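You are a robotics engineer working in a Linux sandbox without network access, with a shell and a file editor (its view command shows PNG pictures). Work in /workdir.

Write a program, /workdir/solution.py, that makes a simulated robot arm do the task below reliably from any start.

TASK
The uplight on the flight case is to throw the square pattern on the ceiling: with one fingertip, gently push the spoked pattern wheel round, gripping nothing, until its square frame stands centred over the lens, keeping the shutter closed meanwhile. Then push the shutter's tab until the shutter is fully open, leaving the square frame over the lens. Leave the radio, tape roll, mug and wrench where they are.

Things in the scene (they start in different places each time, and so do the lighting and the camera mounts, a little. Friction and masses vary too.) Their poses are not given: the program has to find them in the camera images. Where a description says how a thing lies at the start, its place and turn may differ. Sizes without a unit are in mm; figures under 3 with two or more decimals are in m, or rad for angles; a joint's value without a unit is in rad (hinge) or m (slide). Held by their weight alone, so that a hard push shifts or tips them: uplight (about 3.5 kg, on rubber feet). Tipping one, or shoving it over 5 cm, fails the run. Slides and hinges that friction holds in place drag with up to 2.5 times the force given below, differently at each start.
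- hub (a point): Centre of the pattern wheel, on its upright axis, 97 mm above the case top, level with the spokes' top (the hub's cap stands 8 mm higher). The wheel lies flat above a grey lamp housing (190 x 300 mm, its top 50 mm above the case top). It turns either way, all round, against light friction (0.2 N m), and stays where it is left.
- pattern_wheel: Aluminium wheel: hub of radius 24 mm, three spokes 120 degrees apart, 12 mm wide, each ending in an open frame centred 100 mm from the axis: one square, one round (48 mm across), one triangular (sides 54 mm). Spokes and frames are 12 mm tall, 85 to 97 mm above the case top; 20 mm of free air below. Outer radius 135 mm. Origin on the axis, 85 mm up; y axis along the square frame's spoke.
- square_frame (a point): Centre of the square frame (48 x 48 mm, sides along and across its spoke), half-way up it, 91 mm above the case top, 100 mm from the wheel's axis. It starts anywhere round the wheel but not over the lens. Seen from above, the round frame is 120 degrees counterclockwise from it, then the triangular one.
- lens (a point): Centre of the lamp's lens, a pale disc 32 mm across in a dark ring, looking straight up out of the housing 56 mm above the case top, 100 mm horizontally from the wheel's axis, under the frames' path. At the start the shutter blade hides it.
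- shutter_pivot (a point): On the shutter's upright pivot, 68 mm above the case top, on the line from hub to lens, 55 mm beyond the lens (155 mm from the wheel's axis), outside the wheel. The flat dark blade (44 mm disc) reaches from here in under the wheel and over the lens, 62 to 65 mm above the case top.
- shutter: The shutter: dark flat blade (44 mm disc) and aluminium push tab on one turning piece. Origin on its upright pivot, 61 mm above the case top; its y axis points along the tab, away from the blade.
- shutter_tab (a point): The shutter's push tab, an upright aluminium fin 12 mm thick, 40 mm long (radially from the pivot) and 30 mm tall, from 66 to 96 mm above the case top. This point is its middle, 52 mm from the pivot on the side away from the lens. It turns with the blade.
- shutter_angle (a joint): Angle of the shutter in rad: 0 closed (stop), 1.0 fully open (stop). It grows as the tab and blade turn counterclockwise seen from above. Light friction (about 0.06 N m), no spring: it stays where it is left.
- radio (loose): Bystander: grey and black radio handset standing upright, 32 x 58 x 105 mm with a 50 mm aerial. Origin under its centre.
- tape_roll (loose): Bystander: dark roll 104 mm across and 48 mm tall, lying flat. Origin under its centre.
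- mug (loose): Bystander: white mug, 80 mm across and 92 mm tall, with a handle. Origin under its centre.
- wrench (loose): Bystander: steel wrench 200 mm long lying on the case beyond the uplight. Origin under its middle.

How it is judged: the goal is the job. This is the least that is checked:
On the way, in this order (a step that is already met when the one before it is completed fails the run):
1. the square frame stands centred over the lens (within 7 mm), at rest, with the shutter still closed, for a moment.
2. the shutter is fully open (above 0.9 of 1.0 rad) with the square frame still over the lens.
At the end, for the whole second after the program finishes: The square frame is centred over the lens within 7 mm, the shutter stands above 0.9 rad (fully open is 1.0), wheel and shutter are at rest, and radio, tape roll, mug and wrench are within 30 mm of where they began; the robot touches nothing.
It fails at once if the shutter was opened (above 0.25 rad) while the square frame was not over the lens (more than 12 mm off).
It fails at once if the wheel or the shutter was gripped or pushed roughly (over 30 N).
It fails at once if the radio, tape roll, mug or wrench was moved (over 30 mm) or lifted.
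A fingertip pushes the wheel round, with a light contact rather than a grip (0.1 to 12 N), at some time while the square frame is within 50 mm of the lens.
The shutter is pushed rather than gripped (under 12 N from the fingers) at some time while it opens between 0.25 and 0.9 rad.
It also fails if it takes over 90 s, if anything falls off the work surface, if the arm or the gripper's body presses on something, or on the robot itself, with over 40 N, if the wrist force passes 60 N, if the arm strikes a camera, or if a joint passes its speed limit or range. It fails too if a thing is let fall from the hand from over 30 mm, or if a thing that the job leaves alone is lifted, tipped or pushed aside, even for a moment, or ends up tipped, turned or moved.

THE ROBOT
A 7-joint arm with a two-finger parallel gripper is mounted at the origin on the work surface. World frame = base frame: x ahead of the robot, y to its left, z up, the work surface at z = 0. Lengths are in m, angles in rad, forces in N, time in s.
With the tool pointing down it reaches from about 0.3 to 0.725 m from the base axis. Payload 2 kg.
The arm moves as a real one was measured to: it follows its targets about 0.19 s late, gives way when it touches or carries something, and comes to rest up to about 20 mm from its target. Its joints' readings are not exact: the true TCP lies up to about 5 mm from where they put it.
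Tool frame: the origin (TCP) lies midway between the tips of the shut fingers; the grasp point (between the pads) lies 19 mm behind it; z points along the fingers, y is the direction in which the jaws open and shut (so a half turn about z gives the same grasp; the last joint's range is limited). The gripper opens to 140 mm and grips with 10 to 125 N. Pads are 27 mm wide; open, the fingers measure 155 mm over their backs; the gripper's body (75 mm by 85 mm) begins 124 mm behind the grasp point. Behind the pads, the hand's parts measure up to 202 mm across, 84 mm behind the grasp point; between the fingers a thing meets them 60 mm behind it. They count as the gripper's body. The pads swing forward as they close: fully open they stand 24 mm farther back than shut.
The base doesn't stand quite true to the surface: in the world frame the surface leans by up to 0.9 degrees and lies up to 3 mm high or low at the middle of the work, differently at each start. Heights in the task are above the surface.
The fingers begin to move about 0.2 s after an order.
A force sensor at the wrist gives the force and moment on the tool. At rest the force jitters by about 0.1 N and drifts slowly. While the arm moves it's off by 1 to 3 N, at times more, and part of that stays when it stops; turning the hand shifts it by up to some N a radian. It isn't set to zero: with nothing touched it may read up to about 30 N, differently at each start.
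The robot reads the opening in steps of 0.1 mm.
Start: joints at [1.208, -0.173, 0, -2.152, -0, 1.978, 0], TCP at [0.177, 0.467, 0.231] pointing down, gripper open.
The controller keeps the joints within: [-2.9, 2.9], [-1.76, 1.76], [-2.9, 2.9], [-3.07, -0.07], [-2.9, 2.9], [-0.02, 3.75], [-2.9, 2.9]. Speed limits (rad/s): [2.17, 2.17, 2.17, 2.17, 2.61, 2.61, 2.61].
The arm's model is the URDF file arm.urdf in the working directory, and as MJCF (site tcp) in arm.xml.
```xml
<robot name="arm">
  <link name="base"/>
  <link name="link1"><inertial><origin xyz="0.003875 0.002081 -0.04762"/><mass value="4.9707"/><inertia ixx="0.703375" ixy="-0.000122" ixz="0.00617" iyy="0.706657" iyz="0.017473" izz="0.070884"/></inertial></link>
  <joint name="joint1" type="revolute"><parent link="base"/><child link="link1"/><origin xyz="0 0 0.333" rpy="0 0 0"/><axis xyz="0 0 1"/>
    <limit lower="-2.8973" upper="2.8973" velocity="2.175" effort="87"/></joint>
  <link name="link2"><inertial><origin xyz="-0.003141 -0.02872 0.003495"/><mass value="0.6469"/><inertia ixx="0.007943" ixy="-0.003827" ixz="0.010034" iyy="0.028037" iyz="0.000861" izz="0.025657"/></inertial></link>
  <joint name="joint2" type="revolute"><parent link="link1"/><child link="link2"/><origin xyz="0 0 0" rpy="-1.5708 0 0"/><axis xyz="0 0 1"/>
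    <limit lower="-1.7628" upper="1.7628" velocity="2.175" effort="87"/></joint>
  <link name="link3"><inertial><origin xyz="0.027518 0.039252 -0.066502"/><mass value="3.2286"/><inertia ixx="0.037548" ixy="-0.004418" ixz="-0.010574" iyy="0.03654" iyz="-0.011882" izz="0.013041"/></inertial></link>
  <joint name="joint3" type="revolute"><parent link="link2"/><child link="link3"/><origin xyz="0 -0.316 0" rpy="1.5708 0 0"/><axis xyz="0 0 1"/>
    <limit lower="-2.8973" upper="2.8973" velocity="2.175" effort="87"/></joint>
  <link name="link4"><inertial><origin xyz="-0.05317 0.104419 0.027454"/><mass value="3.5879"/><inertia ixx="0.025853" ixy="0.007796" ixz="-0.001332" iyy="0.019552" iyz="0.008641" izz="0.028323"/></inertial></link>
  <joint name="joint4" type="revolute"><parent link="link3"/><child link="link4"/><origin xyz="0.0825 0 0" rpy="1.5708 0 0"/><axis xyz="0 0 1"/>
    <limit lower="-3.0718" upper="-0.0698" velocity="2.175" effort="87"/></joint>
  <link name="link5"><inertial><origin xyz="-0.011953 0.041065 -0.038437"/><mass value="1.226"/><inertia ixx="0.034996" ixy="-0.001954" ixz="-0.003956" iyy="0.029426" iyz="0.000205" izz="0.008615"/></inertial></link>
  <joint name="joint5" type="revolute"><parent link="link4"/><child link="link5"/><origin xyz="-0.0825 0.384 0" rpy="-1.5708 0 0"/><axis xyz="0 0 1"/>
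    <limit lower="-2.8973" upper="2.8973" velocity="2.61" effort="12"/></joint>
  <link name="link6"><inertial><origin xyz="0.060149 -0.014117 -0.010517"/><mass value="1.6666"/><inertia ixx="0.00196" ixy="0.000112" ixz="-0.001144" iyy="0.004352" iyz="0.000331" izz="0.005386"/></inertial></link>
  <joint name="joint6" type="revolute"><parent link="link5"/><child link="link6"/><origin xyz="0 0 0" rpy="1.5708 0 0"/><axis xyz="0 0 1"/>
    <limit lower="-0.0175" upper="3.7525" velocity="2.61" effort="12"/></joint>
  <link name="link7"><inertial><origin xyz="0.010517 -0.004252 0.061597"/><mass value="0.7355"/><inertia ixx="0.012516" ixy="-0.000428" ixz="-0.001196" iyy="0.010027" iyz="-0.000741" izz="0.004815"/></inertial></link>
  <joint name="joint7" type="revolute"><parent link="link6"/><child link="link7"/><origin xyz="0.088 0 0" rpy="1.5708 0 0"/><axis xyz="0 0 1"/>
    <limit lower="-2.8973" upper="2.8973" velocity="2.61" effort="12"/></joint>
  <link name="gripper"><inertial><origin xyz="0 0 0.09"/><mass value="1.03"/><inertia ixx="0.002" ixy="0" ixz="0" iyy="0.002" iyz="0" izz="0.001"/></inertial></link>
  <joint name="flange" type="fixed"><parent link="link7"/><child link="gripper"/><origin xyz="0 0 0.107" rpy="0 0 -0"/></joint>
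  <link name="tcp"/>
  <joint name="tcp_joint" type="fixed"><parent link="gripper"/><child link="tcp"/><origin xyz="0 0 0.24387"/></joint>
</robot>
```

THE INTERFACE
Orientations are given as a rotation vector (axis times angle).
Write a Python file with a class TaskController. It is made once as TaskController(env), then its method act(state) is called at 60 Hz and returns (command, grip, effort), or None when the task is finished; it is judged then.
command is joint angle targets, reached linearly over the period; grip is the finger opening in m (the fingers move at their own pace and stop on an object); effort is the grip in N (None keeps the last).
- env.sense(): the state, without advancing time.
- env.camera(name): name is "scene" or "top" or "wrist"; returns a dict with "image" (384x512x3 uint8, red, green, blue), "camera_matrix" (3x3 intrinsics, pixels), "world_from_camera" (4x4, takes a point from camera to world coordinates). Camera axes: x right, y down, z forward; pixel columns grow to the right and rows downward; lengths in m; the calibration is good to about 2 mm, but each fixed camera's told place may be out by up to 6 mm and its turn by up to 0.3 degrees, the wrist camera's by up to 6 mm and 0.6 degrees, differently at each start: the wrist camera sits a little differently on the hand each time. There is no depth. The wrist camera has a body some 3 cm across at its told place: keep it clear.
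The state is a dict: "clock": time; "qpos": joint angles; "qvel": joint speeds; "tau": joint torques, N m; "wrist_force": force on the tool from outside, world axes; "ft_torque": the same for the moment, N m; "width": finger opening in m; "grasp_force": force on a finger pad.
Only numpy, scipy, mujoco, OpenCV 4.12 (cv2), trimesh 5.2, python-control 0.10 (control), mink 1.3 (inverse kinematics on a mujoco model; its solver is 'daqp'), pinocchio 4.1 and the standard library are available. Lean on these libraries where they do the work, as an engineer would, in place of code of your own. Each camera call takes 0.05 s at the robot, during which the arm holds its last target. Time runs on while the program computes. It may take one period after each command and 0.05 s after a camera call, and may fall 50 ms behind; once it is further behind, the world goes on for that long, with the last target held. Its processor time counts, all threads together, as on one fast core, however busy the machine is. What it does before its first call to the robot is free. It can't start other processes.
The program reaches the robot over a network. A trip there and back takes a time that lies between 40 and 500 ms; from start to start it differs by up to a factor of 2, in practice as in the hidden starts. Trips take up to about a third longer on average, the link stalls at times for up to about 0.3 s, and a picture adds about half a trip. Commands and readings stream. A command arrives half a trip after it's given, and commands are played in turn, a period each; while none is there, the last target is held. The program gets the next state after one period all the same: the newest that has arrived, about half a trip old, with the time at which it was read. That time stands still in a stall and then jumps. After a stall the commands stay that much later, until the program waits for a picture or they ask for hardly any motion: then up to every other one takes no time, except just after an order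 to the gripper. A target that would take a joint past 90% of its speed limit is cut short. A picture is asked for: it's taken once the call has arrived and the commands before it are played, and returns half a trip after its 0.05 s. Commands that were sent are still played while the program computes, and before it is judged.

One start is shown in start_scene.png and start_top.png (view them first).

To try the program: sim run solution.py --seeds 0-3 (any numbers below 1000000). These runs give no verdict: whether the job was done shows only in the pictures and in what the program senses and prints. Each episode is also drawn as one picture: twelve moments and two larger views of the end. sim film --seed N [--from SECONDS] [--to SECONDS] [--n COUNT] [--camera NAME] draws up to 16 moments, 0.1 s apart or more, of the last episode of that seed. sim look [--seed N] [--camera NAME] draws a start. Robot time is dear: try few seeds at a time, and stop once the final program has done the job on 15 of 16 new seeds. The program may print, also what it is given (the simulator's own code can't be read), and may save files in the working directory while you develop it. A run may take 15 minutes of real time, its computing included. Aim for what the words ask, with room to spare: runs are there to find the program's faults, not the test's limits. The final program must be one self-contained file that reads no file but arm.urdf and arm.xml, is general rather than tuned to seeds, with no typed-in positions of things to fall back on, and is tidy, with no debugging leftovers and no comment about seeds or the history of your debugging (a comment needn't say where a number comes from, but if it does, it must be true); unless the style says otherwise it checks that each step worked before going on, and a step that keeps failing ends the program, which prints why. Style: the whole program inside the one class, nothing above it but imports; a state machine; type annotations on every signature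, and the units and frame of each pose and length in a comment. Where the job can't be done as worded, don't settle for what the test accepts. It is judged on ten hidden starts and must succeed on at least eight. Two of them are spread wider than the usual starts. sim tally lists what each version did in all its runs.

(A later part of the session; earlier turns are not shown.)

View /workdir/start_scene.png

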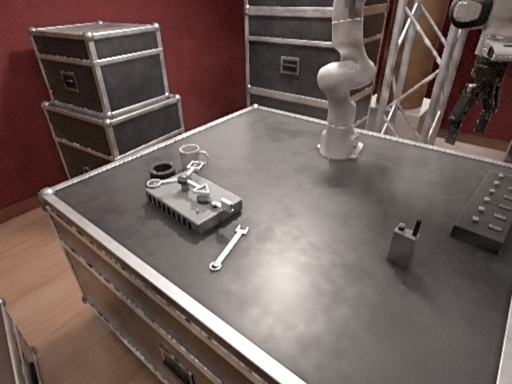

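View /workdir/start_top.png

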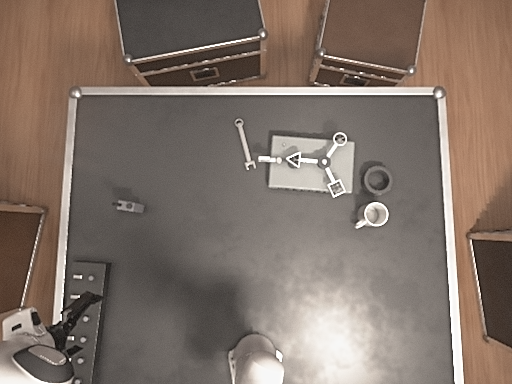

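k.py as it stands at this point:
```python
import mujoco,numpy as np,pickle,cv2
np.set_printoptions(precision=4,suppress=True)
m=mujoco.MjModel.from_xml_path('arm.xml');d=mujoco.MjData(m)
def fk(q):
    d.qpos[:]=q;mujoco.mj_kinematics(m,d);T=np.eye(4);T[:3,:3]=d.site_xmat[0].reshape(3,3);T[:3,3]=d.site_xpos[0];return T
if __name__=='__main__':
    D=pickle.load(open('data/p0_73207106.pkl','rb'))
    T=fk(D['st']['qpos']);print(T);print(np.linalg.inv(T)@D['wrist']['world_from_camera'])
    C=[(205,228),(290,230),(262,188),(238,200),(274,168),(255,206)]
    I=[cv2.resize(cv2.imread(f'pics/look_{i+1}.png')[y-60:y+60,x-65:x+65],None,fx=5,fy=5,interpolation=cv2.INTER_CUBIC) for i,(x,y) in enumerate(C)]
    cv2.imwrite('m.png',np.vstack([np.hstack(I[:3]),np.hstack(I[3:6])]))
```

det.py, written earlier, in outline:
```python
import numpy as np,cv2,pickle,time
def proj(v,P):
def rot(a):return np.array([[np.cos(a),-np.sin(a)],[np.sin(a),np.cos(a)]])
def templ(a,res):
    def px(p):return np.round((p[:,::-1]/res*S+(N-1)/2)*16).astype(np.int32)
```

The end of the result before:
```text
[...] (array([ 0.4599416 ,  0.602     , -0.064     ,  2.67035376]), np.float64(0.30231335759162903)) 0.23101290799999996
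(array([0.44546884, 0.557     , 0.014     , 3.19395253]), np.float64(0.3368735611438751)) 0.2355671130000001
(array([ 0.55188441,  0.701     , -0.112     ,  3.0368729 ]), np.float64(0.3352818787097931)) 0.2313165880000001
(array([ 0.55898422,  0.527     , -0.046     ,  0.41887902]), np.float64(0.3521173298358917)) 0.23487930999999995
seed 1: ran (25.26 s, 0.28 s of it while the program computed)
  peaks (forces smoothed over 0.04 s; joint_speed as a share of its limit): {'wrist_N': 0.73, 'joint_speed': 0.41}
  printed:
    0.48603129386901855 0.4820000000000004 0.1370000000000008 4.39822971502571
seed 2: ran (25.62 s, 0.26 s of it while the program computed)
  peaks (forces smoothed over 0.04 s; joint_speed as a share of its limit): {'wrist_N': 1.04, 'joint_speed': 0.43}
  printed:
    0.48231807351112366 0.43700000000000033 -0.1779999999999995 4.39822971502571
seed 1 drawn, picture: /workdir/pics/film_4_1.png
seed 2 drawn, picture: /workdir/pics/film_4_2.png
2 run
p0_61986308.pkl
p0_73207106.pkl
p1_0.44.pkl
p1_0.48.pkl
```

```bash
cd /workdir; ls . data; python3 -c "
from k import *
R=[]
for f in ('0.48','0.44'):
    V,L=pickle.load(open(f'data/p1_{f}.pkl','rb'))
    R+=[cv2.resize(v['image'][...,::-1],None,fx=2,fy=2,interpolation=cv2.INTER_CUBIC) for v in V if v['name']=='wrist']
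cv2.imwrite('m.png',np.vstack([np.hstack(R[:2]),np.hstack(R[2:4])]))
cv2.imwrite('m2.png',np.vstack([np.hstack(R[4:6]),np.hstack(R[6:])]))
"
```

View /workdir/m.png

View /workdir/m2.png

View /workdir/pics/film_4_1.png

```text
.:
arm.urdf
arm.xml
data
det.py
k.py
m.png
pics
probe0.py
probe1.py
start_scene.png
start_top.png

data:
p0_61986308.pkl
p0_73207106.pkl
p1_0.44.pkl
p1_0.48.pkl
```

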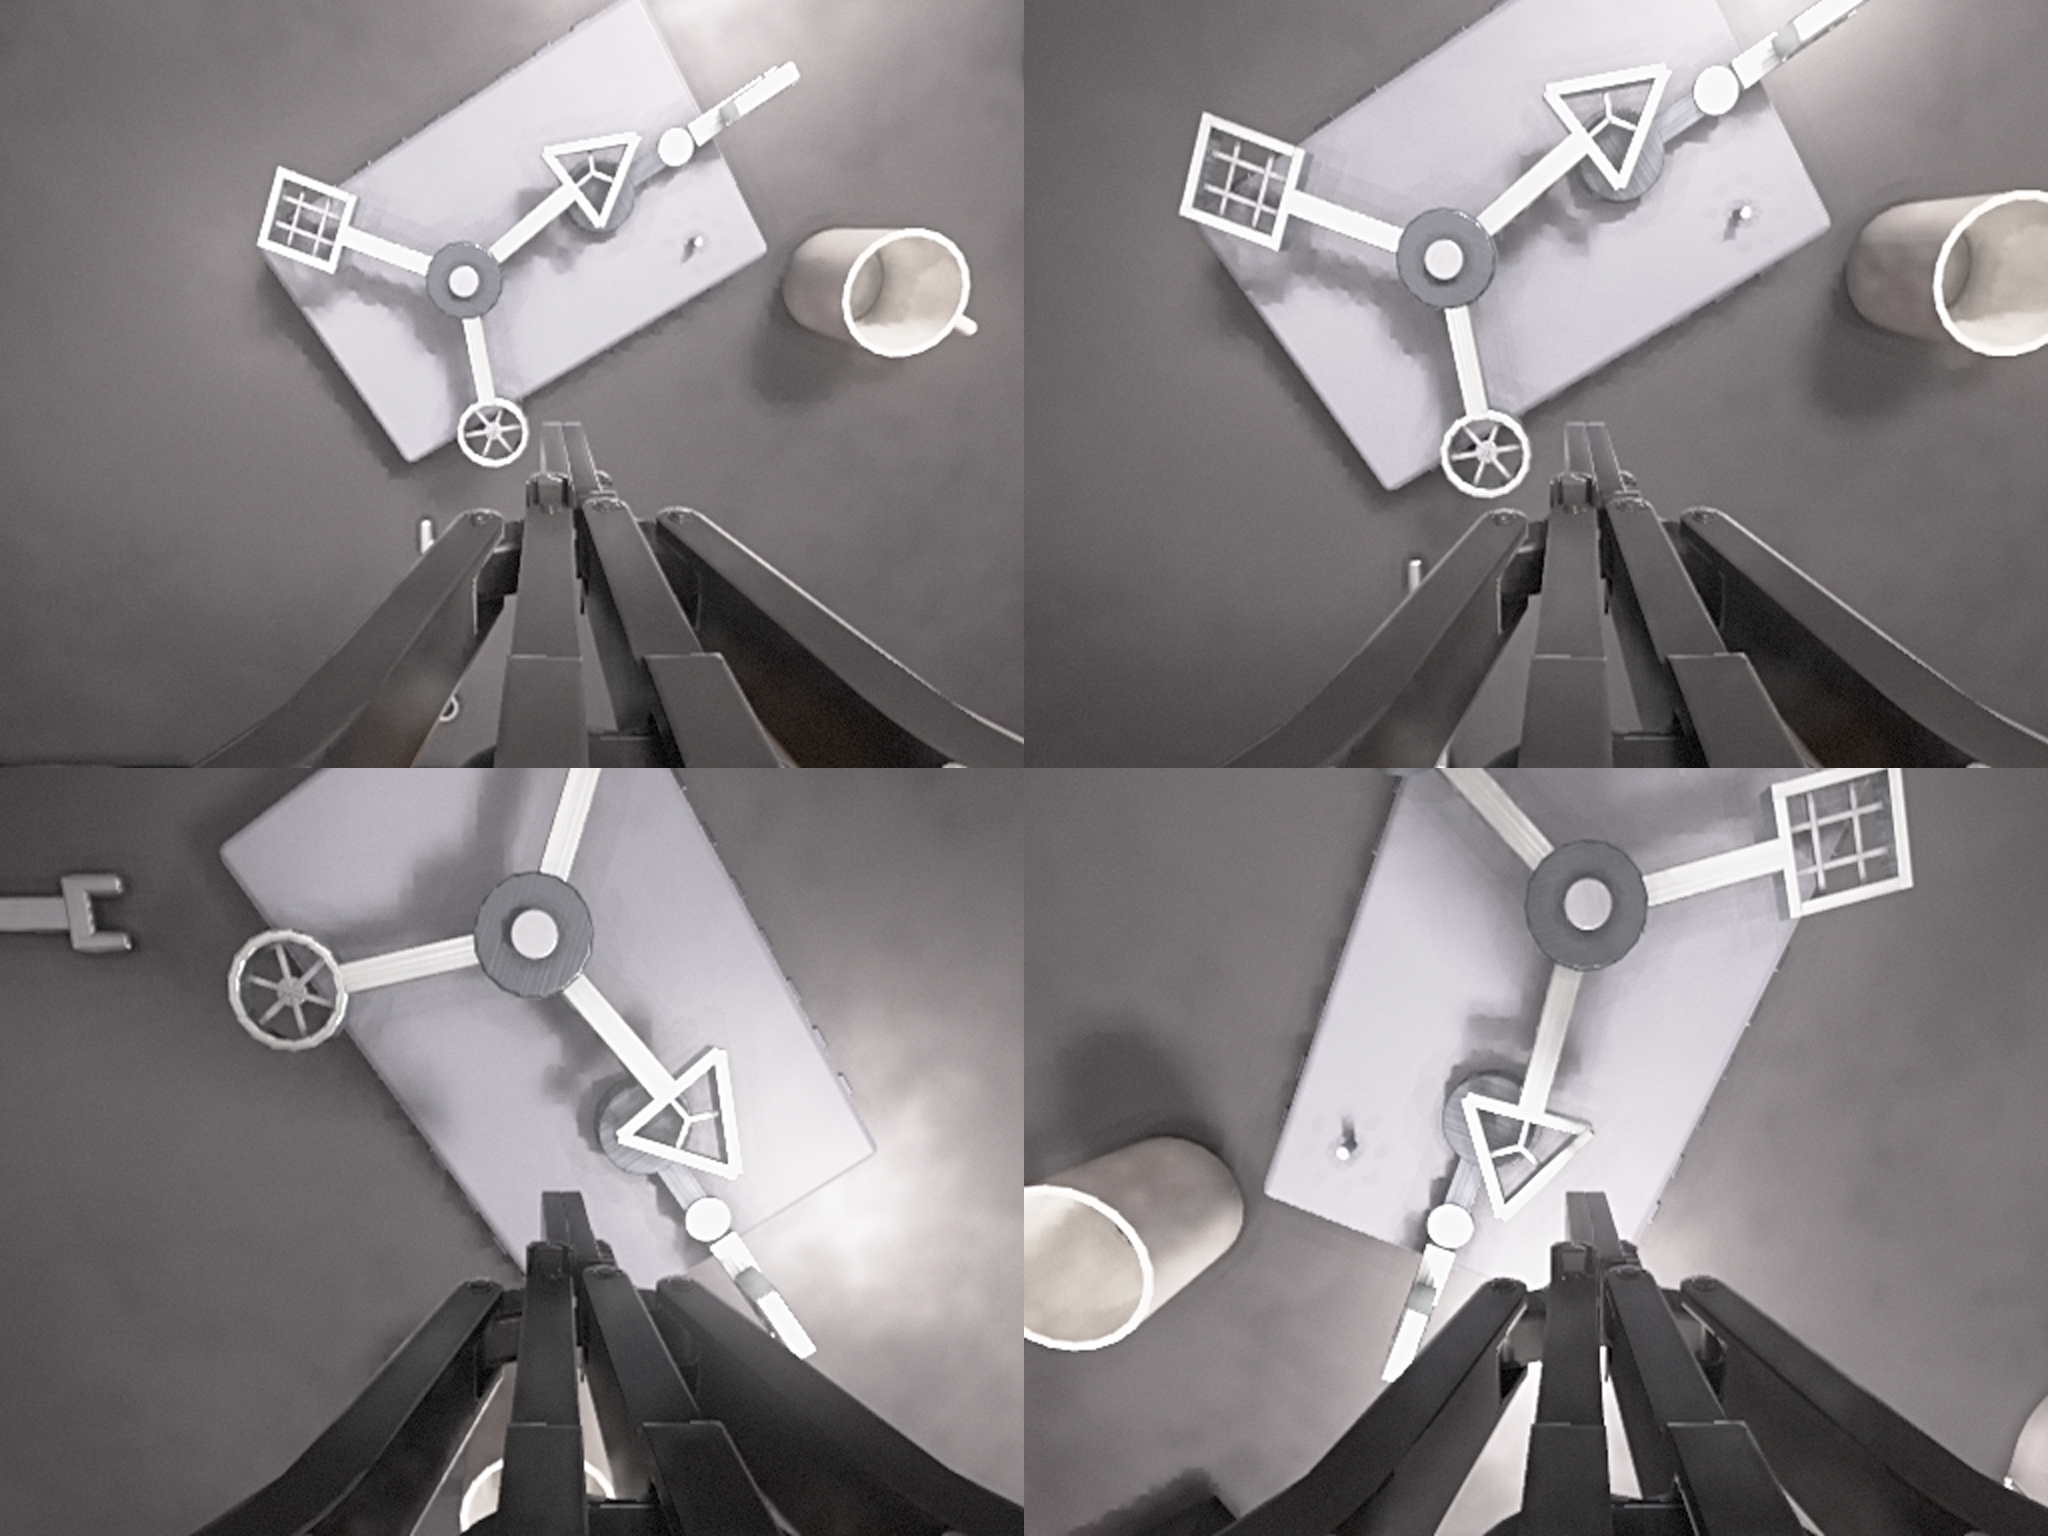

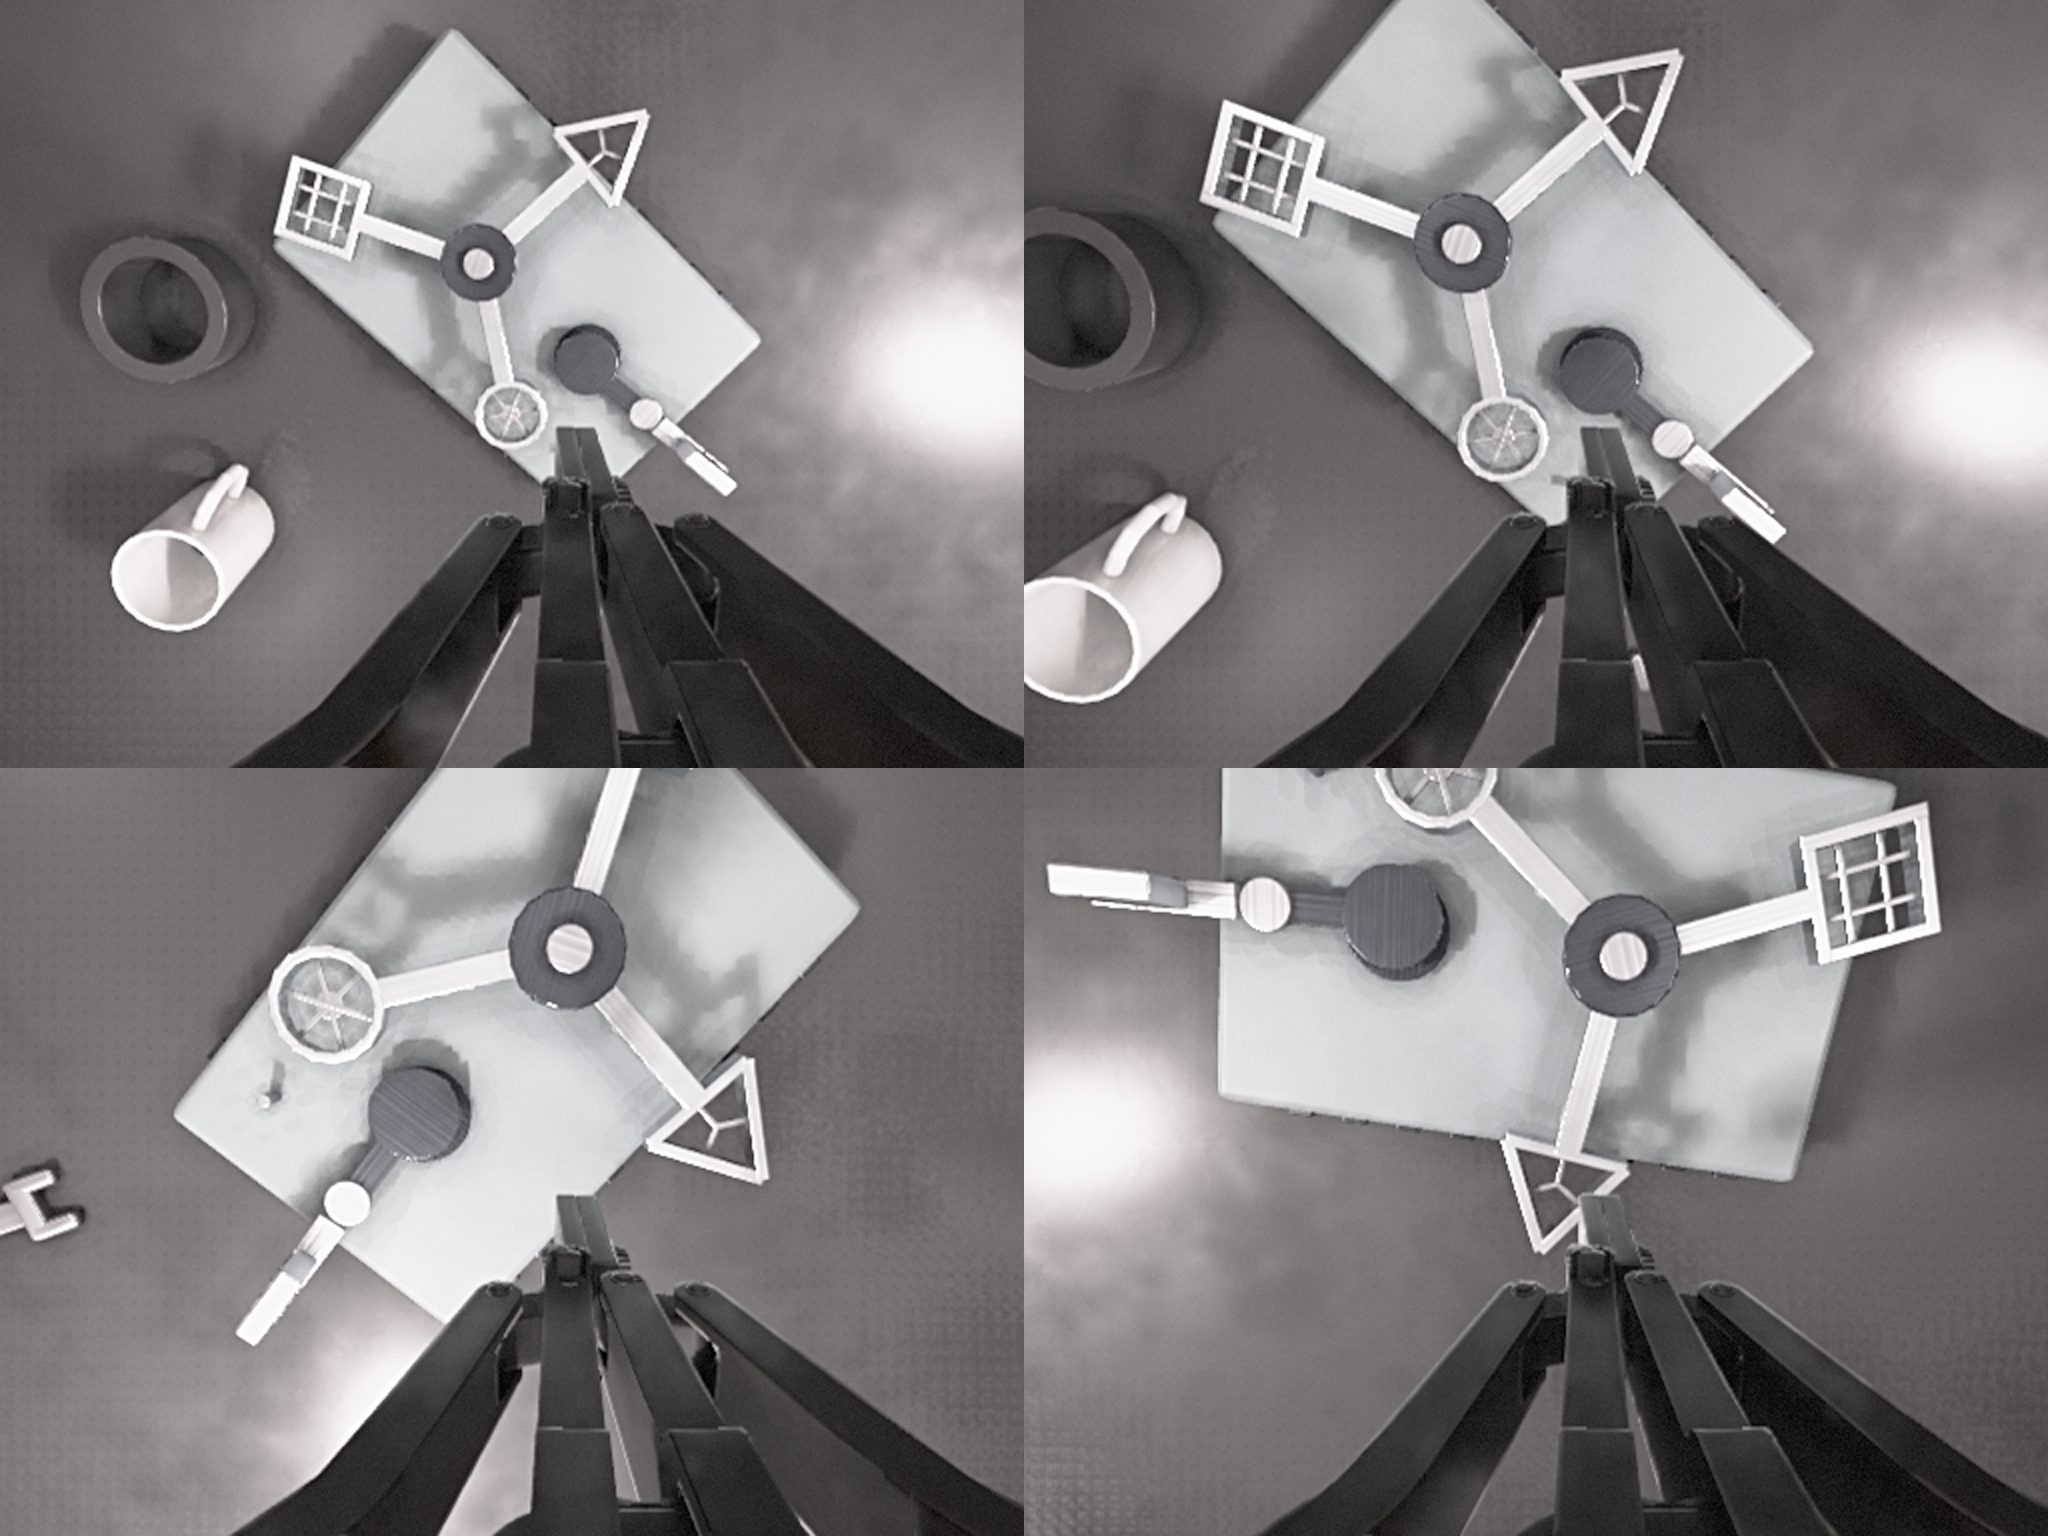

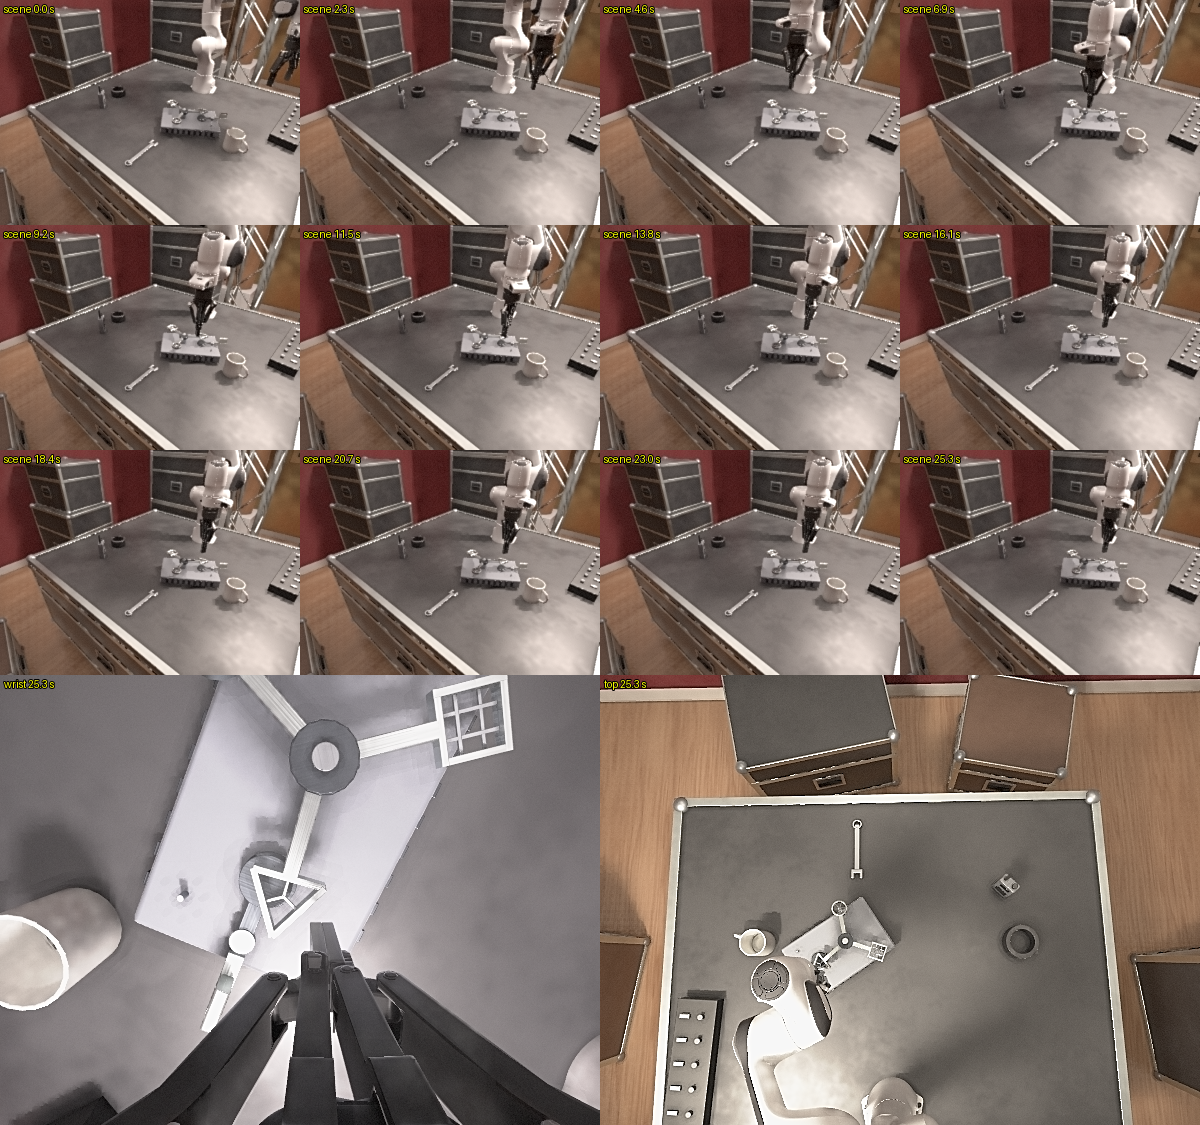

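```bash
cd /workdir; cat > an.py <<'E'
from k import *
from det import proj,rot
try:
    import matplotlib; print('mpl')
except Exception as e: print(e)
def ray(v,u):
    T=v['world_from_camera'];r=T[:3,:3]@np.linalg.solve(v['camera_matrix'],[u[0]/2-.25,u[1]/2-.25,1]);return T[:3,3],r/np.linalg.norm(r)
def tri(W,U):
    A=0;b=0
    for v,u in zip(W,U):
        o,r=ray(v,(u[0]%1024,u[1]%768));M=np.eye(3)-np.outer(r,r);A=A+M;b=b+M@o
    return np.linalg.solve(A,b)
V,L=pickle.load(open('data/p1_0.48.pkl','rb'));W=[v for v in V if v['name']=='wrist']
print('pin',tri(W,[(698,242),(1746,212),(1343,1153)][:2]+[]),tri([W[0],W[1],W[3]],[(698,242),(1746,212),(1343,1153)]))
print('cap',tri([W[0],W[1],W[3]],[(463,281),(1442,259),(1587,903)]))
print('piv',tri([W[0],W[1],W[3]],[(676,146),(1716,89),(1450,1225)]))
for f in ('0.48','0.44'):
    V,L=pickle.load(open(f'data/p1_{f}.pkl','rb'))
    for v in V:
        if v['name']=='wrist':print((np.linalg.inv(fk(v['st']['qpos']))@v['world_from_camera'])[:3,3])
    for i in range(0,len(L),20):
        s,q=L[i];print(i,round(s['clock'],2),fk(q)[:3,3],np.round((fk(s['qpos'])-fk(q))[:3,3]*1e3,1),np.round((s['qpos']-q)*1e3,1),s['wrist_force'].round(1))
E
python3 an.py
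```

```text
mpl
pin [0.4693 0.2656 0.0965] [0.4689 0.2511 0.1482]
cap [0.4937 0.1245 0.0931]
piv [0.4202 0.2415 0.1274]
[-0.0791  0.018  -0.2242]
[-0.0791  0.018  -0.2242]
[-0.0791  0.018  -0.2242]
[-0.0791  0.018  -0.2242]
0 0.0 [0.1773 0.467  0.2299] [-0.  0. -0.] [ 0.1  2.5  0.   3.3  0.  -3.2 -0. ] [ 0.6 -3.9 -1.8]
20 0.75 [0.191  0.4561 0.2314] [-13.8  10.5  -1.9] [ 33.8  18.7  -0.1  15.6   0.   -0.3 -11.7] [ 0.4 -3.4 -2.4]
40 1.08 [0.2254 0.4288 0.2352] [-33.2  30.2  -7.5] [ 93.8  51.5  -6.7  36.3  -0.    8.1 -37.8] [-0.3 -3.3 -1.7]
60 1.42 [0.2746 0.3897 0.2406] [-41.7  44.4 -11. ] [131.7  58.9 -10.9  33.    0.   21.7 -52.9] [ 0.8 -3.6 -2. ]
80 1.74 [0.3324 0.3437 0.247 ] [-51.5  54.4 -11.7] [166.5  29.2 -13.1  -1.4   0.   35.2 -62.4] [-0.5 -3.7 -2.3]
100 2.08 [0.3929 0.2956 0.2536] [-55.8  54.2 -14.4] [171.9 -18.9 -14.  -58.3   0.   47.1 -69.5] [ 0.9 -3.  -1.7]
120 2.39 [0.4501 0.2501 0.2599] [-61.6  49.3 -13.7] [ 163.4  -85.2  -15.1 -129.3    0.    60.5  -83.4] [ 0.2 -3.9 -1.2]
140 2.75 [0.4981 0.212  0.2652] [-50.6  37.  -10. ] [ 119.9 -108.5  -15.2 -151.7    0.    65.6  -81.8] [-0.1 -4.4 -0.8]
160 3.08 [0.5307 0.186  0.2688] [-35.3  24.8  -9.5] [  80.2  -92.   -15.2 -137.    -0.    65.3  -70.6] [-0.2 -4.3 -2.4]
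180 3.42 [0.542 0.177 0.27 ] [-13.5   8.1  -7.4] [ 36.4 -49.  -15.2 -82.5   0.   51.7 -42.9] [ 0.5 -3.9 -1.4]
200 3.75 [0.542 0.177 0.27 ] [-0.4 -0.2 -6.5] [ 15.  -16.5 -15.2 -40.5   0.   39.6 -23.9] [ 0.1 -4.  -2. ]
220 4.08 [0.542 0.177 0.27 ] [ 0.1 -0.1 -6. ] [ 15.  -14.5 -15.2 -36.6  -0.   37.1 -21.2] [-0.5 -3.9 -1.7]
240 4.42 [0.542 0.177 0.27 ] [ 0.1 -0.1 -6. ] [ 15.  -14.5 -15.2 -36.5   0.   37.  -21.1] [-0.4 -3.9 -1.7]
260 5.13 [0.5426 0.1776 0.2675] [-0.5 -0.7 -3.4] [ 14.4 -17.3 -15.2 -33.4  -0.   31.2 -21.7] [-0.4 -3.7 -1.9]
280 5.47 [0.5469 0.1819 0.248 ] [-5.1 -5.1 13.9] [  9.6 -36.3 -15.2 -11.9   0.  -13.2 -26.1] [-0.8 -3.9 -1.3]
300 5.79 [0.5533 0.1883 0.219 ] [-10.8 -11.   26.8] [  2.6 -45.1 -14.7  14.    0.  -68.3 -30.8] [-0.6 -4.  -1.8]
320 6.13 [0.5592 0.1942 0.1924] [ -7.3 -10.6  23.8] [ -3.2 -34.2  -9.7  20.2   0.  -66.9 -30.9] [ 0.  -3.6 -1.8]
340 6.46 [0.562 0.197 0.18 ] [-4.5 -7.8 10.1] [ -1.  -14.   -8.8  10.9  -0.  -39.2 -27.7] [-0.6 -3.9 -2. ]
360 6.8 [0.562 0.197 0.18 ] [-1.9 -5.2 -1.8] [  1.8   6.3  -8.8   7.1   0.  -16.2 -25. ] [-0.5 -3.8 -2.3]
380 7.13 [0.562 0.197 0.18 ] [-1.6 -5.1 -1.9] [  1.7   6.5  -8.8   7.1   0.  -15.4 -25. ] [-0.4 -3.9 -1.4]
400 7.47 [0.562 0.197 0.18 ] [-1.6 -5.1 -1.9] [  1.7   6.5  -8.8   7.1   0.  -15.3 -25. ] [-0.3 -4.1 -1.4]
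420 8.0 [0.5612 0.1974 0.1796] [-0.8 -5.5 -1.5] [  0.7   8.   -8.8  10.1   0.  -16.9 -10.6] [-0.4 -3.8 -1.4]
440 8.33 [0.5517 0.2022 0.1748] [ 8.1 -8.6  3. ] [-10.1  25.9  -8.1  45.8   0.  -34.6 161.6] [-0.3 -4.3 -1.4]
460 8.65 [0.5348 0.2106 0.1664] [18.9 -9.4  3.8] [-20.   55.7  -6.4  88.    0.  -50.2 321.3] [-0.3 -4.  -1.8]
480 8.98 [0.515  0.2205 0.1565] [24.2 -9.8  2.8] [-26.2  71.1  -5.7 105.5   0.  -55.7 378.9] [ 0.1 -4.3 -1.8]
500 9.33 [0.4968 0.2296 0.1474] [21.  -8.3  2.2] [-23.7  63.2  -5.1  92.5   0.  -51.7 336.8] [ 0.4 -4.3 -1.5]
520 9.67 [0.4846 0.2357 0.1413] [14.3 -5.7 -0.8] [-15.6  51.9  -5.   69.2   0.  -41.  234.9] [ 1. -4. -2.]
540 10.0 [0.482 0.237 0.14 ] [ 4.2 -1.8 -5.3] [ -1.2  36.7  -5.   37.2   0.  -24.9  72.2] [ 1.  -3.4 -2. ]
560 10.32 [0.482 0.237 0.14 ] [ 1.1 -1.1 -6.3] [  2.3  30.5  -5.   26.6   0.  -20.   23.4] [ 1.  -3.7 -1.6]
580 10.67 [0.482 0.237 0.14 ] [ 1.2 -1.1 -6.2] [  2.4  30.2  -5.   26.5   0.  -19.8  20.6] [ 1.  -3.6 -1.5]
600 11.0 [0.482 0.237 0.14 ] [ 1.2 -1.1 -6.2] [  2.4  30.2  -5.   26.4   0.  -19.8  20.5] [ 1.  -3.9 -1.8]
620 11.72 [0.48  0.237 0.14 ] [ 3.1 -1.1 -6.2] [  0.8  35.3  -5.   32.7  -0.  -21.   38.5] [ 1.  -3.8 -1.6]
640 12.06 [0.4721 0.2365 0.14  ] [ 9.1 -0.8 -6.5] [ -3.8  51.8  -5.   52.3   0.  -24.7  87. ] [ 1.2 -3.5 -1.5]
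660 12.39 [0.4599 0.2345 0.14  ] [13.5  1.  -6.6] [ -4.8  66.4  -5.   69.   -0.  -28.  128.4] [ 1.5 -3.8 -1.8]
680 12.72 [0.4453 0.23   0.14  ] [15.6  3.5 -6.4] [ -2.9  76.6  -5.   79.4   0.  -29.6 157.5] [ 0.9 -3.8 -1.5]
700 13.05 [0.4304 0.2227 0.14  ] [16.   6.1 -6.3] [  1.   82.9  -5.   84.3   0.  -29.5 177.5] [ 0.7 -3.1 -1.4]
720 13.38 [0.4174 0.2133 0.14  ] [14.1  8.2 -6.1] [  6.6  82.7  -5.   81.4   0.  -28.  182.9] [ 1.1 -2.6 -2. ]
740 13.72 [0.4073 0.2035 0.14  ] [ 9.2 10.4 -5.9] [ 15.8  74.9  -5.   70.4   0.  -25.8 167.4] [ 1.1 -3.  -2.2]
760 14.05 [0.4008 0.1954 0.14  ] [ 3.9 11.8 -5.7] [ 24.2  63.2  -5.   56.6   0.  -23.9 141.1] [ 1.2 -3.  -1.5]
780 14.39 [0.398  0.1912 0.14  ] [-0.3  7.6 -5.5] [ 20.1  45.7  -5.   38.2   0.  -22.6  83. ] [ 1.  -2.9 -1.7]
800 14.72 [0.3979 0.191  0.14  ] [-3.4  3.8 -5.3] [ 15.6  31.6  -5.   23.8   0.  -21.7  34.2] [ 0.9 -2.9 -1.6]
820 15.05 [0.3979 0.191  0.14  ] [-3.8  3.6 -5.3] [ 15.5  29.7  -5.   21.8   0.  -21.   28.7] [ 0.8 -2.4 -1.8]
840 15.39 [0.3979 0.191  0.14  ] [-3.7  3.6 -5.3] [ 15.4  29.7  -5.   21.8   0.  -20.9  28.5] [ 0.9 -2.7 -1.8]
860 16.09 [0.3993 0.191  0.14  ] [-5.2  3.6 -5.3] [ 16.9  25.6  -5.   17.7   0.  -21.   29.9] [ 0.9 -2.7 -1.9]
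880 16.43 [0.4046 0.191  0.14  ] [-9.7  3.4 -5.2] [ 20.7  11.2  -5.    3.2   0.  -19.2  33.5] [ 0.9 -2.7 -1.6]
900 16.76 [0.4111 0.191  0.14  ] [-13.9   1.9  -4.8] [ 21.6  -6.8  -5.  -15.2   0.  -14.5  34.5] [ 0.9 -2.8 -1.8]
920 17.1 [0.4164 0.191  0.14  ] [-16.3   0.3  -4.3] [ 20.2 -21.1  -5.  -29.7   0.   -9.2  33.2] [ 0.8 -2.5 -1.9]
940 17.43 [0.4179 0.191  0.14  ] [-13.8  -0.2  -3.2] [ 16.8 -19.4  -5.  -25.4   0.   -8.8  29.9] [ 0.8 -2.7 -1.7]
960 17.76 [0.4179 0.191  0.14  ] [-12.1  -0.   -3.7] [ 15.6 -12.9  -5.  -20.   -0.   -8.8  28.7] [ 1.  -2.6 -1.8]
980 18.1 [0.4179 0.1925 0.14  ] [-12.   -1.5  -3.6] [ 12.6 -14.6  -5.  -21.7   0.   -8.7  25.7] [ 1.1 -2.7 -1.7]
1000 18.43 [0.4179 0.1978 0.14  ] [-11.5  -6.5  -3.5] [  2.4 -20.1  -5.  -27.    0.   -8.4  15.4] [ 0.7 -2.9 -1.9]
1020 18.76 [0.4179 0.2043 0.14  ] [ -9.6 -12.   -3.4] [-10.1 -22.6  -5.  -29.8  -0.   -7.9   2.7] [ 1.  -3.2 -1.7]
1040 19.1 [0.4179 0.2095 0.14  ] [ -8.9 -11.8  -3.5] [-10.  -20.7  -5.  -28.1   0.   -7.5  -7.4] [ 1.  -2.6 -1.9]
1060 19.43 [0.4179 0.211  0.14  ] [-8.5 -8.7 -3.6] [ -4.  -15.4  -5.  -22.9   0.   -7.3 -10.2] [ 1.  -2.8 -1.8]
1080 19.77 [0.4179 0.211  0.14  ] [-8.2 -7.5 -3.7] [ -2.  -12.8  -5.  -20.4   0.   -7.3 -10.2] [ 0.8 -2.9 -2.1]
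1100 20.09 [0.4179 0.211  0.1415] [-8.2 -7.5 -5.2] [ -2.  -10.7  -5.  -22.3   0.   -3.3 -10.2] [ 1.1 -2.8 -1.9]
1120 20.43 [0.4179 0.211  0.1467] [-7.1 -7.  -9.4] [ -2.   -3.5  -5.  -27.   -0.   10.9 -10.2] [ 0.9 -2.7 -2.2]
1140 20.77 [0.4179 0.211  0.1533] [ -3.6  -5.2 -12.6] [ -2.    5.1  -5.  -28.7   0.   28.7 -10.2] [ 0.9 -3.  -1.7]
1160 21.1 [0.4179 0.211  0.1585] [  0.6  -3.1 -13.7] [ -2.   11.7  -5.  -26.8   0.   42.4 -10.2] [ 0.9 -2.9 -1.9]
1180 21.43 [0.4179 0.211  0.16  ] [  2.1  -2.4 -11.6] [ -2.   13.5  -5.  -18.9   0.   36.4 -10.2] [ 1.1 -2.8 -1.7]
1200 21.76 [0.4179 0.211  0.16  ] [  2.4  -2.2 -10.4] [ -2.   13.5  -5.  -15.6   0.   32.6 -10.2] [ 0.8 -2.6 -1.6]
1220 22.1 [0.4164 0.2095 0.1585] [ 3.9 -0.8 -9. ] [-0.6 17.6 -5.  -7.1  0.  28.2 -8.8] [ 1.  -2.7 -1.7]
1240 22.43 [0.4111 0.2043 0.1533] [ 8.8  4.4 -3.8] [ 4.5 32.2 -5.  22.4 -0.  12.3 -3.7] [ 1.  -2.9 -1.7]
1260 22.77 [0.4046 0.1978 0.1467] [11.1  8.8 -1. ] [11.1 48.8 -5.  49.3  0.  -6.8  2.8] [ 1.1 -2.7 -1.3]
1280 23.1 [0.3993 0.1925 0.1415] [ 5.4  8.6 -1.8] [ 16.5  48.3  -5.1  49.1   0.  -21.5   8.2] [ 0.7 -2.5 -2.1]
1300 23.43 [0.3979 0.191  0.14  ] [-1.4  4.4 -4.3] [ 15.1  36.2  -5.3  31.4   0.  -24.6   9.8] [ 0.8 -2.5 -1.7]
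1320 23.76 [0.3979 0.191  0.14  ] [-3.4  2.9 -5.5] [ 13.8  30.4  -5.3  22.1   0.  -21.1   9.8] [ 1.  -2.6 -1.6]
[-0.0791  0.018  -0.2242]
[-0.0791  0.018  -0.2241]
[-0.0791  0.018  -0.2242]
[-0.0791  0.018  -0.2242]
0 0.0 [0.1773 0.467  0.2299] [-0.   0.1 -0. ] [ 0.1  2.6  0.   3.3 -0.  -3.2 -0. ] [-0.2 -1.5 -5.9]
20 0.84 [0.1893 0.4443 0.2314] [-12.2  22.3  -2.1] [40.  53.8 -0.1 51.9  0.  -1.7 -5.4] [-0.2 -1.2 -6. ]
40 1.17 [0.2195 0.3872 0.2352] [-30.   64.2 -10.1] [124.2 156.8  -6.3 132.2  -0.   11.1  -6.5] [-0.9 -1.  -6. ]
60 1.5 [0.2626 0.3057 0.2406] [-37.8  94.4 -10.8] [207.7 189.9 -11.1 142.3   0.   41.3  24.7] [ 0.1 -1.5 -6.7]
80 1.83 [0.3132 0.2098 0.247 ] [-44.3 107.7  -9.9] [289.6 138.  -14.4  85.3   0.   48.   95.8] [ 0.3 -1.3 -6.3]
100 2.17 [0.3663 0.1093 0.2536] [-44.8 106.8  -9.4] [314.7  19.4 -17.2  -9.6  -0.   30.1 116.9] [-0.2 -0.4 -6.1]
120 2.5 [0.4165 0.0144 0.2599] [-48.6  99.8 -12. ] [ 279.5 -106.1  -17.9 -117.2    0.    18.5   86.5] [-0.1 -2.3 -6.2]
140 2.84 [ 0.4585 -0.0651  0.2652] [-50.8  83.5  -8.7] [ 200.5 -184.7  -17.9 -188.8    0.    17.8   38.4] [-0.6 -1.8 -6.7]
160 3.16 [ 0.4871 -0.1192  0.2688] [-40.6  62.5  -7.8] [ 129.5 -163.6  -17.9 -183.6    0.    28.1   11.1] [-0.1 -2.3 -5.4]
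180 3.51 [ 0.497 -0.138  0.27 ] [-16.3  22.6  -7.2] [ 52.2 -73.  -17.9 -98.1  -0.   34.6   4.3] [ 0.2 -1.9 -5.3]
200 3.84 [ 0.497 -0.138  0.27 ] [-1.1  1.6 -7.2] [ 19.8 -14.9 -17.9 -37.3   0.   34.5   4.3] [-0.5 -1.8 -5.7]
220 4.17 [ 0.497 -0.138  0.27 ] [ 0.4  1.2 -6.5] [ 19.7 -12.1 -17.9 -32.9   0.   34.6   4.4] [-0.8 -2.  -6.1]
240 4.5 [ 0.497 -0.138  0.27 ] [ 0.4  1.2 -6.5] [ 19.7 -12.1 -17.9 -32.9   0.   34.6   4.4] [-0.4 -1.5 -5.8]
260 5.26 [ 0.4976 -0.1374  0.2675] [-0.2  0.6 -4. ] [ 18.4 -14.  -17.9 -28.6   0.   28.3   3. ] [-0.3 -1.6 -5.9]
280 5.62 [ 0.5019 -0.1331  0.248 ] [-4.6 -3.7 14.6] [  8.1 -28.7 -17.9   3.1   0.  -20.   -7.3] [-0.7 -1.8 -5.4]
300 5.95 [ 0.5083 -0.1267  0.219 ] [-10.6  -7.5  28.9] [ -6.9 -32.5 -12.7  40.5   0.  -81.8 -22.3] [-0.8 -1.7 -5.7]
320 6.28 [ 0.5142 -0.1208  0.1924] [-10.   -8.9  25.6] [-12.5 -28.8  -8.7  37.   -0.  -79.4 -35.5] [-0.6 -2.  -6.1]
340 6.61 [ 0.517 -0.118  0.18 ] [-7.3 -5.8 11.7] [ -5.6 -13.3  -8.5  18.8  -0.  -46.9 -31.7] [-0.5 -2.  -6.7]
360 6.95 [ 0.517 -0.118  0.18 ] [-4.7 -3.1 -1.3] [  0.7   5.2  -8.5   6.6   0.  -17.7 -25.6] [-0.4 -1.7 -6.3]
380 7.27 [ 0.517 -0.118  0.18 ] [-4.4 -3.1 -1.4] [  0.7   5.5  -8.5   6.5   0.  -16.5 -25.5] [-0.6 -1.7 -5.7]
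400 7.6 [ 0.517 -0.118  0.18 ] [-4.4 -3.1 -1.3] [  0.7   5.6  -8.5   6.5   0.  -16.5 -25.5] [-0.8 -1.6 -5.7]
420 8.16 [ 0.5162 -0.1176  0.1796] [-3.6 -3.5 -1. ] [  0.3   7.7  -8.5  10.1  -0.  -18.  -10.5] [-0.5 -1.4 -5.9]
440 8.49 [ 0.5067 -0.1128  0.1748] [ 5.9 -7.6  3.6] [ -3.5  33.3  -8.3  52.3  -0.  -34.8 171.7] [-0.2 -2.2 -5.8]
460 8.82 [ 0.4898 -0.1044  0.1664] [ 18.8 -10.8   3.9] [ -6.1  76.7  -6.8 104.3   0.  -49.5 354.4] [ 0.1 -2.2 -5.8]
480 9.17 [ 0.47   -0.0945  0.1565] [ 22.6 -12.7   3.8] [ -9.3  93.   -6.7 120.6  -0.  -54.2 404.2] [ 0.  -2.5 -6.2]
500 9.48 [ 0.4518 -0.0854  0.1474] [ 21.4 -12.1   4.1] [-10.2  90.1  -6.6 115.    0.  -53.1 397.4] [-0.4 -1.4 -6.2]
520 9.83 [ 0.4396 -0.0793  0.1413] [13.1 -8.4  0.5] [ -6.8  70.7  -6.6  82.1   0.  -41.4 270. ] [-0.  -1.6 -6.4]
540 10.17 [ 0.437 -0.078  0.14 ] [ 4.3 -4.2 -3. ] [ -1.7  47.3  -6.6  46.9   0.  -29.1 118.1] [-0.  -1.6 -5.7]
560 10.5 [ 0.437 -0.078  0.14 ] [-1.8 -1.5 -5.4] [  1.8  30.8  -6.6  22.9   0.  -21.   26. ] [-0.3 -1.4 -5.9]
580 10.83 [ 0.437 -0.078  0.14 ] [-1.8 -1.4 -5.2] [  1.9  29.4  -6.6  21.8  -0.  -20.4  19.7] [-0.1 -1.5 -5.9]
600 11.17 [ 0.437 -0.078  0.14 ] [-1.8 -1.4 -5.2] [  1.9  29.4  -6.6  21.8   0.  -20.3  19.4] [-0.2 -1.6 -5.9]
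620 11.95 [ 0.435 -0.078  0.14 ] [ 0.1 -1.4 -5.2] [  2.7  35.4  -6.6  27.7   0.  -20.3  39.8] [-0.  -1.6 -5.6]
640 12.28 [ 0.4271 -0.0785  0.14  ] [ 6.4 -0.6 -5.6] [  7.   55.5  -6.6  46.6   0.  -20.   99.9] [ 0.1 -1.8 -5.8]
660 12.62 [ 0.4149 -0.0805  0.14  ] [11.6  2.7 -5.8] [ 16.9  71.1  -6.6  60.    0.  -18.6 152.2] [ 0.3 -1.7 -5.7]
680 12.93 [ 0.4003 -0.085   0.14  ] [16.   8.9 -5.7] [ 33.9  81.7  -6.6  67.7   0.  -15.2 205.5] [-0.2 -1.1 -5.9]
700 13.28 [ 0.3854 -0.0923  0.14  ] [16.1 11.8 -5.7] [ 42.5  79.6  -6.6  62.3  -0.  -10.4 220. ] [ 0.2 -0.5 -5.6]
720 13.62 [ 0.3724 -0.1017  0.14  ] [15.3 14.  -5.6] [ 49.1  72.7  -6.6  53.    0.   -5.2 226.9] [ 0.1 -1.6 -5.4]
740 13.94 [ 0.3623 -0.1115  0.14  ] [13.2 14.5 -5.7] [ 50.5  61.4  -6.6  40.8   0.   -1.  212.6] [ 0.1 -0.9 -5.9]
760 14.28 [ 0.3558 -0.1196  0.14  ] [ 9.9 12.6 -5.6] [ 44.4  48.1  -6.6  28.2   0.    1.5 168.8] [-0.4 -1.2 -6.1]
780 14.6 [ 0.353  -0.1238  0.14  ] [ 6.5  8.8 -5.6] [ 32.1  38.2  -6.6  19.3   0.    2.5 103.4] [-0.3 -0.9 -5.8]
800 14.94 [ 0.3529 -0.124   0.14  ] [ 3.6  4.6 -5.6] [19.1 32.2 -6.6 14.2  0.   2.5 44.1] [-0.3 -1.3 -6. ]
820 15.28 [ 0.3529 -0.124   0.14  ] [ 3.3  4.4 -5.6] [18.5 31.4 -6.6 13.6  0.   2.5 40.5] [-0.3 -1.  -6. ]
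840 15.62 [ 0.3529 -0.124   0.14  ] [ 3.3  4.4 -5.6] [18.5 31.4 -6.6 13.6 -0.   2.5 40.4] [-0.3 -0.7 -5.8]
860 16.42 [ 0.3543 -0.124   0.14  ] [ 1.8  4.4 -5.6] [17.2 26.5 -6.6  9.6  0.   1.5 39. ] [-0.3 -0.9 -5.5]
880 16.75 [ 0.3596 -0.124   0.14  ] [-3.4  4.4 -5.6] [12.6  9.4 -6.6 -4.2 -0.  -1.8 33.5] [-0.2 -0.9 -5.8]
900 17.07 [ 0.3661 -0.124   0.14  ] [-10.    4.4  -5.6] [  7.1 -11.8  -6.6 -21.8   0.   -5.4  26. ] [-0.1 -1.2 -5.8]
920 17.4 [ 0.3714 -0.124   0.14  ] [-15.1   4.4  -5.5] [  2.8 -28.6  -6.6 -35.7   0.   -8.1  19.4] [-0.5 -0.9 -6.2]
940 17.75 [ 0.3729 -0.124   0.14  ] [-13.3   3.2  -3.6] [  1.6 -28.2  -6.6 -31.    0.   -8.8  17.9] [-0.5 -1.  -6.3]
960 18.08 [ 0.3729 -0.124   0.14  ] [-10.7   2.4  -3.9] [  1.6 -16.   -6.6 -21.1   0.   -8.8  17.9] [ 0.  -1.1 -5.8]
980 18.42 [ 0.3729 -0.1225  0.14  ] [-10.4   0.8  -4. ] [ -2.  -12.5  -6.6 -18.5   0.   -8.6  14.3] [-0.4 -1.4 -5.8]
1000 18.75 [ 0.3729 -0.1172  0.14  ] [-10.1  -3.6  -4.1] [-12.3  -7.1  -6.6 -13.9   0.   -7.7   1.6] [-0.2 -1.3 -5.9]
1020 18.97 [ 0.3729 -0.1107  0.14  ] [-9.3 -7.7 -4. ] [-21.6  -0.7  -6.6  -8.4   0.   -6.7 -14.5] [-0.1 -0.8 -6. ]
1040 19.41 [ 0.3729 -0.1055  0.14  ] [-7.8 -8.2 -4. ] [-21.6   4.3  -6.6  -4.3   0.   -6.  -27.5] [-0.4 -1.3 -6.1]
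1060 19.74 [ 0.3729 -0.104   0.14  ] [-6.4 -5.2 -4. ] [-13.1   5.6  -6.6  -3.1  -0.   -5.7 -31.2] [-0.5 -1.2 -5.9]
1080 20.07 [ 0.3729 -0.104   0.14  ] [-5.6 -2.4 -4. ] [ -5.3   5.6  -6.6  -3.1   0.   -5.7 -27.4] [-0.  -1.2 -6.1]
1100 20.41 [ 0.3729 -0.104   0.1415] [-5.6 -2.2 -5.5] [ -4.9   7.9  -6.6  -5.4   0.   -1.2 -27.2] [-0.1 -1.2 -6.1]
1120 20.75 [ 0.3729 -0.104   0.1467] [ -5.6  -2.2 -10.8] [ -4.9  15.8  -6.6 -13.4   0.   14.7 -27.2] [-0.5 -1.1 -6.1]
1140 21.07 [ 0.3729 -0.104   0.1533] [ -4.5  -2.6 -16.3] [ -4.9  25.1  -6.6 -21.6  -0.   34.4 -27.2] [-0.  -0.9 -6. ]
1160 21.39 [ 0.3729 -0.104   0.1585] [ -0.7  -3.7 -16.5] [ -4.9  26.6  -6.6 -23.1   0.   48.  -27.2] [-0.3 -1.1 -6.1]
1180 21.74 [ 0.3729 -0.104   0.16  ] [ -0.2  -3.8 -12.2] [ -4.9  19.5  -6.6 -17.6   0.   37.4 -27.2] [-0.3 -1.2 -5.9]
1200 22.08 [ 0.3729 -0.104   0.16  ] [ -0.2  -3.8 -10.5] [ -4.9  16.7  -6.6 -15.4  -0.   32.6 -27.1] [-0.1 -1.1 -6.1]
1220 22.41 [ 0.3714 -0.1055  0.1585] [ 1.2 -2.3 -9.1] [ -0.2  18.2  -6.6 -10.1  -0.   28.8 -22.4] [-0.2 -1.5 -6. ]
1240 22.74 [ 0.3661 -0.1107  0.1533] [ 6.5  3.  -3.8] [16.7 23.2 -6.6  8.4 -0.  15.3 -5.5] [-0.2 -1.3 -5.9]
1260 23.06 [ 0.3596 -0.1172  0.1467] [12.   9.1  2. ] [36.7 28.6 -6.6 29.1  0.  -1.7 16.1] [-0.3 -1.2 -5.7]
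1280 23.42 [ 0.3543 -0.1225  0.1415] [7.6 9.5 0.3] [ 34.8  32.2  -6.6  31.1  -0.  -15.6  33.7] [-0.2 -1.  -5.9]
1300 23.75 [ 0.3529 -0.124   0.14  ] [ 1.4  7.2 -3.3] [ 23.8  32.5  -6.6  23.8   0.  -19.5  38.8] [ 0.2 -1.  -5.5]
1320 24.07 [ 0.3529 -0.124   0.14  ] [-1.1  5.9 -4.6] [ 18.5  30.6  -6.6  19.2   0.  -19.5  38.8] [-0.1 -1.1 -5.7]
```

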